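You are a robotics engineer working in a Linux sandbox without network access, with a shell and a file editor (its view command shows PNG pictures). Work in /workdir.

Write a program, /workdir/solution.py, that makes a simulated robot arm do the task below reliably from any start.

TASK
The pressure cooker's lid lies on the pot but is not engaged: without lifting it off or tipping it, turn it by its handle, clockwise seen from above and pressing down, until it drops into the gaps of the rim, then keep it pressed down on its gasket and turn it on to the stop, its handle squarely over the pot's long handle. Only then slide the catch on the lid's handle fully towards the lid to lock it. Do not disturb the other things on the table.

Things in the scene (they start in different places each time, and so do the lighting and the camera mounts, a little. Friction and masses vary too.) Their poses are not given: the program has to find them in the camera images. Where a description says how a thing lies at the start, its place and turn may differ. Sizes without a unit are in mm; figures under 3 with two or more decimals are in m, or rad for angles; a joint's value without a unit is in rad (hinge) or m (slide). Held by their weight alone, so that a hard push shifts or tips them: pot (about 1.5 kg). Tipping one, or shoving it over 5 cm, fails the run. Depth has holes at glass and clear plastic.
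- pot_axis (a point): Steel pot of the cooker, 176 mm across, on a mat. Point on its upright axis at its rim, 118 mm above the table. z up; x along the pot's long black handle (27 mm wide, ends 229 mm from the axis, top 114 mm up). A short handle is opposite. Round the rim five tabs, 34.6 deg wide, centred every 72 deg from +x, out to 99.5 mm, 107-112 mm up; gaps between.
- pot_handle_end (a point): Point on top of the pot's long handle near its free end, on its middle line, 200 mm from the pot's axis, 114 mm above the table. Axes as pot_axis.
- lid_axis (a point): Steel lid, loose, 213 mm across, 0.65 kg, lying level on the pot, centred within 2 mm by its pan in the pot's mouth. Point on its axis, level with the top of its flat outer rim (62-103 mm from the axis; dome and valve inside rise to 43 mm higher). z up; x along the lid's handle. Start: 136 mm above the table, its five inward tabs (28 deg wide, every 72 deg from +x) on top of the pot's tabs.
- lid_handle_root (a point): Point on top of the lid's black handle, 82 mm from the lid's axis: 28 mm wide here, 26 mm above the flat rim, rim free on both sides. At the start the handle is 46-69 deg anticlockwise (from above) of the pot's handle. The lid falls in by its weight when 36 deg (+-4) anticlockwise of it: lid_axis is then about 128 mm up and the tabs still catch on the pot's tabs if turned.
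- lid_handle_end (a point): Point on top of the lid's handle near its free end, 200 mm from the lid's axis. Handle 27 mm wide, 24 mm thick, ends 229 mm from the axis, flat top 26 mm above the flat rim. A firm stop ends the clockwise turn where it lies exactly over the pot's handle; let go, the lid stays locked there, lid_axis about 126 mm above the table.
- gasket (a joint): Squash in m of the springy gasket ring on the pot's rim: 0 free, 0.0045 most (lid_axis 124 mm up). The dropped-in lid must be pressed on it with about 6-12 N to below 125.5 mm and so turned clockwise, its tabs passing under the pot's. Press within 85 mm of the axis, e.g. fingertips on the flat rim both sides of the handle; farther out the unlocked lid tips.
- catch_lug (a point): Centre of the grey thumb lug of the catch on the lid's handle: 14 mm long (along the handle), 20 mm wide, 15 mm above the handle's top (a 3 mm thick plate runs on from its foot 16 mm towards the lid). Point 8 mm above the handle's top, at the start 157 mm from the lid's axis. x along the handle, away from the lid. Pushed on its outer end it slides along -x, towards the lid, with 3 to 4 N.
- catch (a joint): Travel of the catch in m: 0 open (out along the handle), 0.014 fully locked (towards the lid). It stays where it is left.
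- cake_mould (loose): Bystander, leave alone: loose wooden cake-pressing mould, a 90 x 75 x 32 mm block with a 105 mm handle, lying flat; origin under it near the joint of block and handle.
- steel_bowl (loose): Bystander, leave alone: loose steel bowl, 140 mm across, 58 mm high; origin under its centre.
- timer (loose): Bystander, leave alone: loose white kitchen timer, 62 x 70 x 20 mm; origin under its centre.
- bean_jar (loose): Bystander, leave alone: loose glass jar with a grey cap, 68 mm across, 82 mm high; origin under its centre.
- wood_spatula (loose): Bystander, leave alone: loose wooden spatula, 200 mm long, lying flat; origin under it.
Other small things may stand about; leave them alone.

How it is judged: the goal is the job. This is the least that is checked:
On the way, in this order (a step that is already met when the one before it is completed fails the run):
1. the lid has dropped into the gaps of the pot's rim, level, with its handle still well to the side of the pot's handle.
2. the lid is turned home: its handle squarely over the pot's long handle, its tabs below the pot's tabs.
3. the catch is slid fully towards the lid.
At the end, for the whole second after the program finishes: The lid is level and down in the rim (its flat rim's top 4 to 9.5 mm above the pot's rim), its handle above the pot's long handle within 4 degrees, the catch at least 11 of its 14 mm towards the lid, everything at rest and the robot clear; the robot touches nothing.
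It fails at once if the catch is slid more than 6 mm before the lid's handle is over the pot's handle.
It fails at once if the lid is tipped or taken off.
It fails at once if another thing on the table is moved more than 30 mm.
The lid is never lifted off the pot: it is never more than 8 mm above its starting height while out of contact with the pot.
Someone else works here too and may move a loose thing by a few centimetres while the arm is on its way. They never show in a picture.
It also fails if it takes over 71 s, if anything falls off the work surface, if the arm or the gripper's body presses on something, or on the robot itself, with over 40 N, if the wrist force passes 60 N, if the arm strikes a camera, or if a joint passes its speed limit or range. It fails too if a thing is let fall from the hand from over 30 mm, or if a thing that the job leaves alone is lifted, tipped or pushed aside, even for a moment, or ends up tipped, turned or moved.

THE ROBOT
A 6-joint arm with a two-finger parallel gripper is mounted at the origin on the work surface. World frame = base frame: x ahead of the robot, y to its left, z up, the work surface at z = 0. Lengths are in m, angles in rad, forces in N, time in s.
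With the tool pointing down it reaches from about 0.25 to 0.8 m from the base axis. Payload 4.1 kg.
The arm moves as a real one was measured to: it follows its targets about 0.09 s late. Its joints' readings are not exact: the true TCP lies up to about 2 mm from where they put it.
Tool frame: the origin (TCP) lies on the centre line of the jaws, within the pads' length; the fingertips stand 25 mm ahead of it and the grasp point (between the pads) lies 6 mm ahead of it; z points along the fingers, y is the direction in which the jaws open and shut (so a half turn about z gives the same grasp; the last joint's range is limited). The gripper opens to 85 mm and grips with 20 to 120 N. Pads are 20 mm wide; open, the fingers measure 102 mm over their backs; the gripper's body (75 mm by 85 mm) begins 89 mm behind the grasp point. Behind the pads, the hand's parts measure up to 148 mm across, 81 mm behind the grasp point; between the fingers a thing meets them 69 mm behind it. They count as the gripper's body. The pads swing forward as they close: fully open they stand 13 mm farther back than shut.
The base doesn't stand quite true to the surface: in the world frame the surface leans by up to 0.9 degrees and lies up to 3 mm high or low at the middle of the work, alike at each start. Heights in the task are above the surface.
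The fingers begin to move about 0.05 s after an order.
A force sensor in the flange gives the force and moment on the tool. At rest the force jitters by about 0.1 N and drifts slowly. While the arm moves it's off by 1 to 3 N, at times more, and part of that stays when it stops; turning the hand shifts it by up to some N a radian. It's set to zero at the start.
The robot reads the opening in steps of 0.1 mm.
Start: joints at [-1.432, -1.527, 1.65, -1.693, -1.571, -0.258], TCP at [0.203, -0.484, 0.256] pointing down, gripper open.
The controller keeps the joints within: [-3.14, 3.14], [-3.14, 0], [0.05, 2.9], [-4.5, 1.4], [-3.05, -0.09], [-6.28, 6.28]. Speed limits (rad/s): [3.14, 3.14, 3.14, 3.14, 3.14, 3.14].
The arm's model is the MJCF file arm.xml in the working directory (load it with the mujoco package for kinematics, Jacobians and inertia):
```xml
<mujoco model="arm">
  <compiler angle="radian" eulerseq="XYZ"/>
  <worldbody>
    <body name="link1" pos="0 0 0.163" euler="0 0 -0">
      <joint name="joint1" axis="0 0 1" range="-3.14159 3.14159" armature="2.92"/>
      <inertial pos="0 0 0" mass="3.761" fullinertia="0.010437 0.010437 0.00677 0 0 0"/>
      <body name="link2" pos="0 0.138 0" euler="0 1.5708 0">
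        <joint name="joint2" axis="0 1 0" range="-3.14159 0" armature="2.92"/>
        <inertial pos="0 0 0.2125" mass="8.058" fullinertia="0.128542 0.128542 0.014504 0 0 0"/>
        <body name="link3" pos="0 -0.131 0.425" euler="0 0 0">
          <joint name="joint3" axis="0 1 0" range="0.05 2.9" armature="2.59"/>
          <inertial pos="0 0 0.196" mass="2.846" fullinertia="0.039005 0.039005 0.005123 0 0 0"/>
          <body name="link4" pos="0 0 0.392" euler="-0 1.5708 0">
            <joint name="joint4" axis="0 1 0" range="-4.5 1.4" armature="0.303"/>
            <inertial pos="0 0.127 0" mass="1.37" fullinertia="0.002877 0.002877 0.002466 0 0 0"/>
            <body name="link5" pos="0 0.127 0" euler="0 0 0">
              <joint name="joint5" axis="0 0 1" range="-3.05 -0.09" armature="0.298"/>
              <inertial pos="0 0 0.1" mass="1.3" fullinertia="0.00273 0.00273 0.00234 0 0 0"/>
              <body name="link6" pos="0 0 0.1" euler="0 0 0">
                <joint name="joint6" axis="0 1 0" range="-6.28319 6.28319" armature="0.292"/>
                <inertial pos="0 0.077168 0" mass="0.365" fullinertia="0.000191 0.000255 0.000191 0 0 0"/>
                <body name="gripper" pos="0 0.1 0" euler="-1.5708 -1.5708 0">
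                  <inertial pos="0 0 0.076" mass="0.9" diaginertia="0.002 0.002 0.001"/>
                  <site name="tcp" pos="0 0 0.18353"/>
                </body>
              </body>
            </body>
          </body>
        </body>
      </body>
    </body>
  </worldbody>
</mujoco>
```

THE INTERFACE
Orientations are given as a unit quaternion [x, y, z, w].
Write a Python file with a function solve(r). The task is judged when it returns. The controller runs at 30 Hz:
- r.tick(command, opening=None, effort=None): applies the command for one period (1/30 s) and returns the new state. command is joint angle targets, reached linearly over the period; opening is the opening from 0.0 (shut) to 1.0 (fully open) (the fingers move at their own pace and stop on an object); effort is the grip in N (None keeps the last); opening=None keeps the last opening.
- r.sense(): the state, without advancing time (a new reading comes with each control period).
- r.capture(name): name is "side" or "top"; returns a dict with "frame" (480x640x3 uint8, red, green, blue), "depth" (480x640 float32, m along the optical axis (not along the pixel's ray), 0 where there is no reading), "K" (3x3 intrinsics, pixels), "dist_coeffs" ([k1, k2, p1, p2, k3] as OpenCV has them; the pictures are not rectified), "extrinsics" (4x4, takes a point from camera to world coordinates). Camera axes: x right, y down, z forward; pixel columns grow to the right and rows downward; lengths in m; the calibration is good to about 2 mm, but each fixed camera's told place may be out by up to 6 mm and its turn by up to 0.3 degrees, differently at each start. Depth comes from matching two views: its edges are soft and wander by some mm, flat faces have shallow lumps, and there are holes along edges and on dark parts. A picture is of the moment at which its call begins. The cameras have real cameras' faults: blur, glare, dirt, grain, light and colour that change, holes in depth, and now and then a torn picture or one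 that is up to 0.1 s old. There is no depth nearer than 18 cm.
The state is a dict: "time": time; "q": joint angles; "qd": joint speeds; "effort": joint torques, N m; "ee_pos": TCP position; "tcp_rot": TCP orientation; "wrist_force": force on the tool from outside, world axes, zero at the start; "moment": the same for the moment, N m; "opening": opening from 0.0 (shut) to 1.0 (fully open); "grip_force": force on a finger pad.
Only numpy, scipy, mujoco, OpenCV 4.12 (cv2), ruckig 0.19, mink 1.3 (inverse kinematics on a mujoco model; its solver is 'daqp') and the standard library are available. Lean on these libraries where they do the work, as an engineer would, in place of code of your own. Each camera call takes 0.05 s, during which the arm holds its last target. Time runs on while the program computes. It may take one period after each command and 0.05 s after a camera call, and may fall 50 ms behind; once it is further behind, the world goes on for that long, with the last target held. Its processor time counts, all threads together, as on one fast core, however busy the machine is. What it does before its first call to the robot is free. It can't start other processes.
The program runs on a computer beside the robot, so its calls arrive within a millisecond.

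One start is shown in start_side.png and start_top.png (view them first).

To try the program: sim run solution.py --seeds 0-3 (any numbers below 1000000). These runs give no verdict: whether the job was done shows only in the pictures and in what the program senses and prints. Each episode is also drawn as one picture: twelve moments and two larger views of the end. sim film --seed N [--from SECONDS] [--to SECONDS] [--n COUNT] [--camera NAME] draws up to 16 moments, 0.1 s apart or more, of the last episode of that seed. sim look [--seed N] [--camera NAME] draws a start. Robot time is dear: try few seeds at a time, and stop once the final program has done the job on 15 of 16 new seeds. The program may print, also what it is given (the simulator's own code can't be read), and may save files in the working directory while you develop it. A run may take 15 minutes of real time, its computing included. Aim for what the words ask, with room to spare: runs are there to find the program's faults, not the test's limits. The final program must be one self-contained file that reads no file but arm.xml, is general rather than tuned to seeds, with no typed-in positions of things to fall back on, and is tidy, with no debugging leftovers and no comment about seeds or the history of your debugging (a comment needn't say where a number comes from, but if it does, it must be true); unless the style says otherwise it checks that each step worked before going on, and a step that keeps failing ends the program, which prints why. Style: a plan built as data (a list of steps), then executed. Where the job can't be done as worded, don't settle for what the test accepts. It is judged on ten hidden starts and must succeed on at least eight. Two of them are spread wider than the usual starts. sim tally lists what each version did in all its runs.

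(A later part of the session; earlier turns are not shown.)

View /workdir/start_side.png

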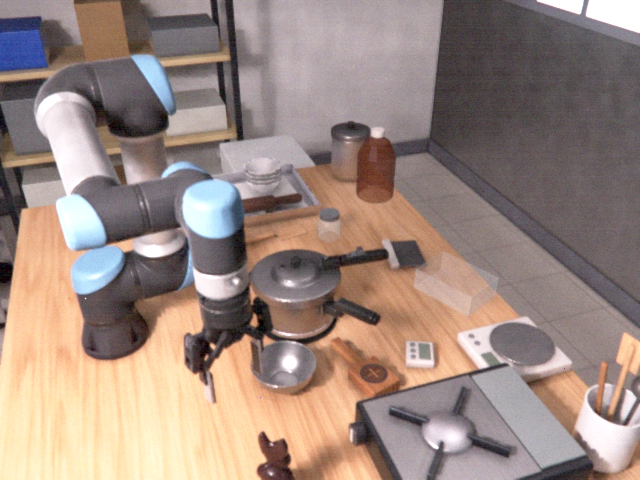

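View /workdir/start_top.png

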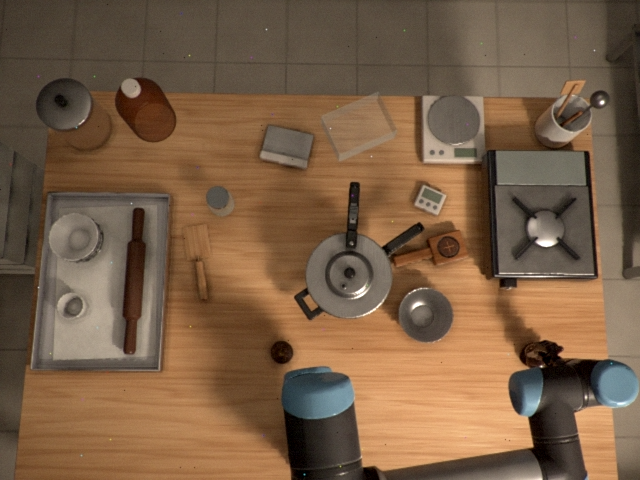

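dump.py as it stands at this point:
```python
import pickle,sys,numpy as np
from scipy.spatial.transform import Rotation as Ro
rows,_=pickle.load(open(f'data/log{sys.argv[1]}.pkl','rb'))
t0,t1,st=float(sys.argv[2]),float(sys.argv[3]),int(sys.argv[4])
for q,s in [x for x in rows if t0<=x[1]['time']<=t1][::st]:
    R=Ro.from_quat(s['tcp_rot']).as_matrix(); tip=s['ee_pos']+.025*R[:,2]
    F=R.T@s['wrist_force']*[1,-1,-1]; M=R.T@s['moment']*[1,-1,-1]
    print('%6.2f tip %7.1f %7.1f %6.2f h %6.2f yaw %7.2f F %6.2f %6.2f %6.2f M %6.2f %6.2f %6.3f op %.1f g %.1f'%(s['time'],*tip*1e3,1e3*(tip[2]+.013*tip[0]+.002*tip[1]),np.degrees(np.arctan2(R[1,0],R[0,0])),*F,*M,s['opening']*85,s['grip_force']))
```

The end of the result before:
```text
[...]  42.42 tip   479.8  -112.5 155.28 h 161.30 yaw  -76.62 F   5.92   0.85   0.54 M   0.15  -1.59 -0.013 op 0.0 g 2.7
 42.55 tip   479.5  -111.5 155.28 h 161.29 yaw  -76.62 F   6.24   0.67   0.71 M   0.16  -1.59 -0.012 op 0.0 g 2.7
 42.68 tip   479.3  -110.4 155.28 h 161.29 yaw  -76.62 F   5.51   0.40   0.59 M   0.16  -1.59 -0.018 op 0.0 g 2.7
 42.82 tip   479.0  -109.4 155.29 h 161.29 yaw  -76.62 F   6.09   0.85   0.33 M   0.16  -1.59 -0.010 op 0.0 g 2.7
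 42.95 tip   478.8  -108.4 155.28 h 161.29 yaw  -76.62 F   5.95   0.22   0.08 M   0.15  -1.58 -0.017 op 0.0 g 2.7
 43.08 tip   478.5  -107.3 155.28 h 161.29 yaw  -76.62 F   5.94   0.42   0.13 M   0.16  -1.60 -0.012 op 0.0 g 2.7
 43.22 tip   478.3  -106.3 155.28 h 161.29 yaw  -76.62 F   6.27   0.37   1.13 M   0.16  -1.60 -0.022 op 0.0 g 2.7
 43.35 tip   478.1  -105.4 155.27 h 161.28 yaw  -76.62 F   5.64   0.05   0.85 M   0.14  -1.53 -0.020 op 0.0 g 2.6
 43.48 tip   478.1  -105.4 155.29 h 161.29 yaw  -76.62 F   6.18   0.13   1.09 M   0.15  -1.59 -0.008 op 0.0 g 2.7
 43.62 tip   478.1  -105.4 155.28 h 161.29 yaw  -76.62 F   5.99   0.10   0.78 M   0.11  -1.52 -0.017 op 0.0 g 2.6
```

```bash
cd /workdir; sim film --seed 3 --from 25.4 --to 35 --n 12 --camera side; python3 dump.py 3 11.0 11.7 1;python3 dump.py 3 17.4 18.2 1; python3 dump.py 3 26.8 27.5 1
```

```text
picture: /workdir/pics/part_0_3.png
 11.02 tip   476.9   154.7 126.83 h 133.34 yaw -106.59 F   1.02   1.13  -0.67 M   0.04   0.02  0.009 op 0.0 g 0.0
 11.05 tip   476.9   154.4 126.84 h 133.35 yaw -106.59 F  -0.56   1.00  -0.69 M   0.05   0.48  0.022 op 0.0 g 0.7
 11.08 tip   476.8   154.1 126.85 h 133.36 yaw -106.59 F  -0.71   1.37  -1.31 M   0.06   0.45  0.012 op 0.0 g 0.7
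 11.12 tip   476.7   153.8 126.85 h 133.36 yaw -106.59 F  -0.48   1.52  -1.01 M   0.06   0.44  0.014 op 0.0 g 0.7
 11.15 tip   476.6   153.5 126.86 h 133.36 yaw -106.59 F   0.01   1.54  -0.84 M   0.06   0.44  0.020 op 0.0 g 0.7
 11.18 tip   476.5   153.2 126.85 h 133.35 yaw -106.59 F  -0.84   1.32  -0.75 M   0.06   0.44  0.016 op 0.0 g 0.7
 11.22 tip   476.4   152.9 126.86 h 133.36 yaw -106.59 F  -0.07   1.14  -0.94 M   0.07   0.44  0.017 op 0.0 g 0.7
 11.25 tip   476.3   152.6 126.86 h 133.35 yaw -106.59 F  -0.36   0.71  -0.97 M   0.06   0.44  0.016 op 0.0 g 0.7
 11.28 tip   476.2   152.3 126.86 h 133.36 yaw -106.59 F  -0.47   0.96  -1.42 M   0.01   0.60  0.017 op 0.0 g 1.0
 11.32 tip   476.1   152.0 126.86 h 133.35 yaw -106.59 F  -2.05  -0.06  -1.27 M  -0.16   1.12  0.009 op 0.0 g 1.8
 11.35 tip   476.0   151.9 126.87 h 133.36 yaw -106.58 F  -4.03  -0.17  -1.16 M  -0.27   1.54 -0.004 op 0.0 g 2.5
 11.38 tip   475.9   151.7 126.88 h 133.37 yaw -106.58 F  -4.15  -0.03  -0.99 M  -0.21   1.60  0.003 op 0.0 g 2.6
 11.42 tip   475.9   151.5 126.88 h 133.37 yaw -106.58 F  -3.19   0.46  -1.26 M  -0.13   1.44  0.002 op 0.0 g 2.4
 11.45 tip   475.8   151.3 126.88 h 133.37 yaw -106.58 F  -3.93   0.05  -1.40 M  -0.12   1.47  0.003 op 0.0 g 2.4
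 11.48 tip   475.8   151.2 126.89 h 133.38 yaw -106.58 F  -3.47  -0.07  -1.57 M  -0.12   1.51  0.001 op 0.0 g 2.5
 11.52 tip   475.8   151.2 126.89 h 133.38 yaw -106.58 F  -3.96   0.37  -1.80 M  -0.11   1.53  0.002 op 0.0 g 2.5
 11.55 tip   475.8   151.2 126.89 h 133.37 yaw -106.58 F  -3.69   0.28  -1.76 M  -0.10   1.53 -0.002 op 0.0 g 2.5
 11.58 tip   475.8   151.2 126.89 h 133.38 yaw -106.57 F  -3.85  -0.06  -1.57 M  -0.11   1.54 -0.001 op 0.0 g 2.5
 11.62 tip   475.8   151.2 126.89 h 133.38 yaw -106.57 F  -3.60   0.20  -1.26 M  -0.10   1.54  0.000 op 0.0 g 2.5
 11.65 tip   475.8   151.2 126.89 h 133.38 yaw -106.57 F  -3.87   0.12  -1.53 M  -0.11   1.54  0.009 op 0.0 g 2.5
 11.68 tip   475.8   151.2 126.89 h 133.38 yaw -106.57 F  -3.82   0.15  -1.84 M  -0.10   1.54  0.002 op 0.0 g 2.5
 17.42 tip   513.4   -55.2 127.85 h 134.41 yaw  -51.51 F   0.85  -0.27  -0.49 M   0.02  -0.42 -0.011 op 0.0 g 0.7
 17.45 tip   513.2   -54.9 127.85 h 134.41 yaw  -51.51 F   1.07  -0.12  -0.96 M   0.03  -0.44 -0.016 op 0.0 g 0.7
 17.48 tip   513.0   -54.7 127.84 h 134.40 yaw  -51.51 F   1.01  -0.39  -0.78 M   0.02  -0.42 -0.010 op 0.0 g 0.7
 17.52 tip   512.7   -54.4 127.84 h 134.40 yaw  -51.51 F   0.94  -0.00  -1.24 M   0.03  -0.44 -0.007 op 0.0 g 0.7
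 17.55 tip   512.5   -54.2 127.85 h 134.40 yaw  -51.51 F   1.09  -0.39  -1.14 M   0.02  -0.43 -0.014 op 0.0 g 0.7
 17.58 tip   512.3   -53.9 127.84 h 134.40 yaw  -51.51 F   1.10  -0.20  -0.99 M   0.01  -0.44 -0.008 op 0.0 g 0.7
 17.62 tip   512.1   -53.6 127.85 h 134.40 yaw  -51.51 F   1.09  -0.14  -0.74 M   0.01  -0.43 -0.006 op 0.0 g 0.7
 17.65 tip   511.9   -53.4 127.85 h 134.40 yaw  -51.51 F   1.50  -0.07  -0.96 M   0.01  -0.43 -0.014 op 0.0 g 0.7
 17.68 tip   511.7   -53.1 127.84 h 134.39 yaw  -51.51 F   1.24  -0.04  -0.45 M   0.01  -0.43 -0.005 op 0.0 g 0.7
 17.72 tip   511.5   -52.9 127.85 h 134.39 yaw  -51.51 F   0.93  -0.17  -0.59 M   0.01  -0.44 -0.013 op 0.0 g 0.7
 17.75 tip   511.3   -52.6 127.85 h 134.39 yaw  -51.51 F   1.42  -0.06  -0.67 M   0.01  -0.44 -0.006 op 0.0 g 0.7
 17.78 tip   511.1   -52.4 127.85 h 134.39 yaw  -51.51 F   2.02   0.08  -1.17 M   0.02  -0.72 -0.023 op 0.0 g 1.2
 17.82 tip   511.0   -52.2 127.89 h 134.43 yaw  -51.51 F   3.89   0.22  -1.40 M   0.06  -1.30 -0.024 op 0.0 g 2.1
 17.85 tip   510.9   -52.1 127.95 h 134.48 yaw  -51.52 F   4.99   0.59  -2.01 M   0.11  -1.72 -0.035 op 0.0 g 2.7
 17.88 tip   510.7   -51.9 127.96 h 134.50 yaw  -51.52 F   4.10   0.31  -2.42 M   0.06  -1.35 -0.024 op 0.0 g 2.2
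 17.92 tip   510.6   -51.8 127.94 h 134.47 yaw  -51.52 F   3.96   0.37  -1.89 M   0.04  -1.35 -0.026 op 0.0 g 2.2
 17.95 tip   510.6   -51.7 127.94 h 134.47 yaw  -51.52 F   4.29   0.20  -1.90 M   0.05  -1.46 -0.022 op 0.0 g 2.3
 17.98 tip   510.6   -51.7 127.95 h 134.48 yaw  -51.52 F   4.54   0.08  -1.99 M   0.06  -1.46 -0.031 op 0.0 g 2.3
 18.02 tip   510.5   -51.7 127.94 h 134.48 yaw  -51.52 F   4.53  -0.10  -1.90 M   0.05  -1.46 -0.022 op 0.0 g 2.3
 18.05 tip   510.5   -51.7 127.94 h 134.48 yaw  -51.52 F   4.50   0.11  -2.04 M   0.05  -1.46 -0.027 op 0.0 g 2.3
 18.08 tip   510.5   -51.7 127.94 h 134.48 yaw  -51.52 F   4.69   0.30  -1.76 M   0.05  -1.47 -0.027 op 0.0 g 2.3
 18.12 tip   510.5   -51.7 127.94 h 134.48 yaw  -51.52 F   4.48  -0.14  -1.81 M   0.06  -1.46 -0.025 op 0.0 g 2.3
 18.15 tip   510.5   -51.7 127.94 h 134.48 yaw  -51.52 F   4.57   0.18  -1.62 M   0.06  -1.46 -0.022 op 0.0 g 2.3
 18.18 tip   510.6   -51.8 127.94 h 134.47 yaw  -51.52 F   4.46  -0.03  -1.97 M   0.04  -1.38 -0.023 op 0.0 g 2.2
 26.82 tip   506.7    -4.3 132.69 h 139.27 yaw  -35.85 F   0.40   2.62   2.14 M   0.98  -0.28 -0.008 op 32.0 g 1.8
 26.85 tip   506.5    -4.6 132.68 h 139.25 yaw  -36.12 F   0.23   2.88   2.01 M   0.99  -0.28 -0.005 op 32.0 g 1.8
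 26.88 tip   506.3    -4.9 132.68 h 139.25 yaw  -36.39 F   0.61   2.95   2.43 M   1.01  -0.29 -0.001 op 32.0 g 1.9
 26.92 tip   506.1    -5.2 132.66 h 139.23 yaw  -36.65 F   0.48   2.91   1.82 M   0.99  -0.30 -0.013 op 32.0 g 1.8
 26.95 tip   505.8    -5.5 132.64 h 139.21 yaw  -36.92 F   0.60   3.24   1.38 M   1.00  -0.33 -0.013 op 32.0 g 1.8
 26.98 tip   505.6    -5.8 132.62 h 139.18 yaw  -37.19 F   0.89   2.79   0.62 M   0.95  -0.34 -0.013 op 32.0 g 1.7
 27.02 tip   505.3    -6.1 132.57 h 139.13 yaw  -37.45 F   0.13   2.52  -0.12 M   0.84  -0.35 -0.013 op 32.0 g 1.4
 27.05 tip   505.0    -6.4 132.49 h 139.04 yaw  -37.72 F   0.65   2.05  -1.52 M   0.62  -0.35 -0.011 op 32.0 g 1.0
 27.08 tip   504.7    -6.7 132.35 h 138.90 yaw  -37.99 F  -0.71  -0.23  -1.16 M   0.15  -0.02  0.001 op 32.0 g 0.2
 27.12 tip   504.3    -7.0 132.28 h 138.82 yaw  -38.26 F  -1.44   1.33   0.03 M   0.55   0.18  0.020 op 32.0 g 1.0
 27.15 tip   504.2    -7.1 132.30 h 138.84 yaw  -38.52 F  -1.56   3.16   0.18 M   1.09   0.32  0.043 op 32.0 g 1.7
 27.18 tip   504.0    -7.3 132.33 h 138.87 yaw  -38.78 F  -1.25   2.12  -0.34 M   0.89   0.24  0.034 op 32.0 g 1.4
 27.22 tip   503.8    -7.6 132.33 h 138.87 yaw  -39.05 F  -1.32   2.48  -0.16 M   0.93   0.23  0.037 op 32.0 g 1.5
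 27.25 tip   503.6    -7.9 132.33 h 138.86 yaw  -39.31 F  -1.76   2.84  -0.24 M   0.93   0.22  0.031 op 32.0 g 1.5
 27.28 tip   503.4    -8.2 132.33 h 138.85 yaw  -39.58 F  -1.85   2.34   0.01 M   0.93   0.20  0.030 op 32.0 g 1.5
 27.32 tip   503.1    -8.5 132.32 h 138.84 yaw  -39.85 F  -1.72   2.14   0.27 M   0.94   0.20  0.029 op 32.0 g 1.5
 27.35 tip   502.9    -8.7 132.31 h 138.83 yaw  -40.11 F  -1.66   2.41   0.55 M   0.94   0.19  0.026 op 32.0 g 1.5
 27.38 tip   502.7    -9.0 132.30 h 138.82 yaw  -40.37 F  -1.62   2.69   0.52 M   0.92   0.19  0.033 op 32.0 g 1.5
 27.42 tip   502.5    -9.2 132.30 h 138.82 yaw  -40.57 F  -1.42   2.20   0.21 M   0.88   0.17  0.023 op 32.0 g 1.4
 27.45 tip   502.4    -9.4 132.30 h 138.81 yaw  -40.68 F  -1.97   2.17  -0.09 M   0.91   0.19  0.026 op 32.0 g 1.5
 27.48 tip   502.4    -9.4 132.30 h 138.81 yaw  -40.73 F  -1.66   2.36   0.19 M   0.93   0.20  0.030 op 32.0 g 1.5
```

View /workdir/pics/part_0_3.png

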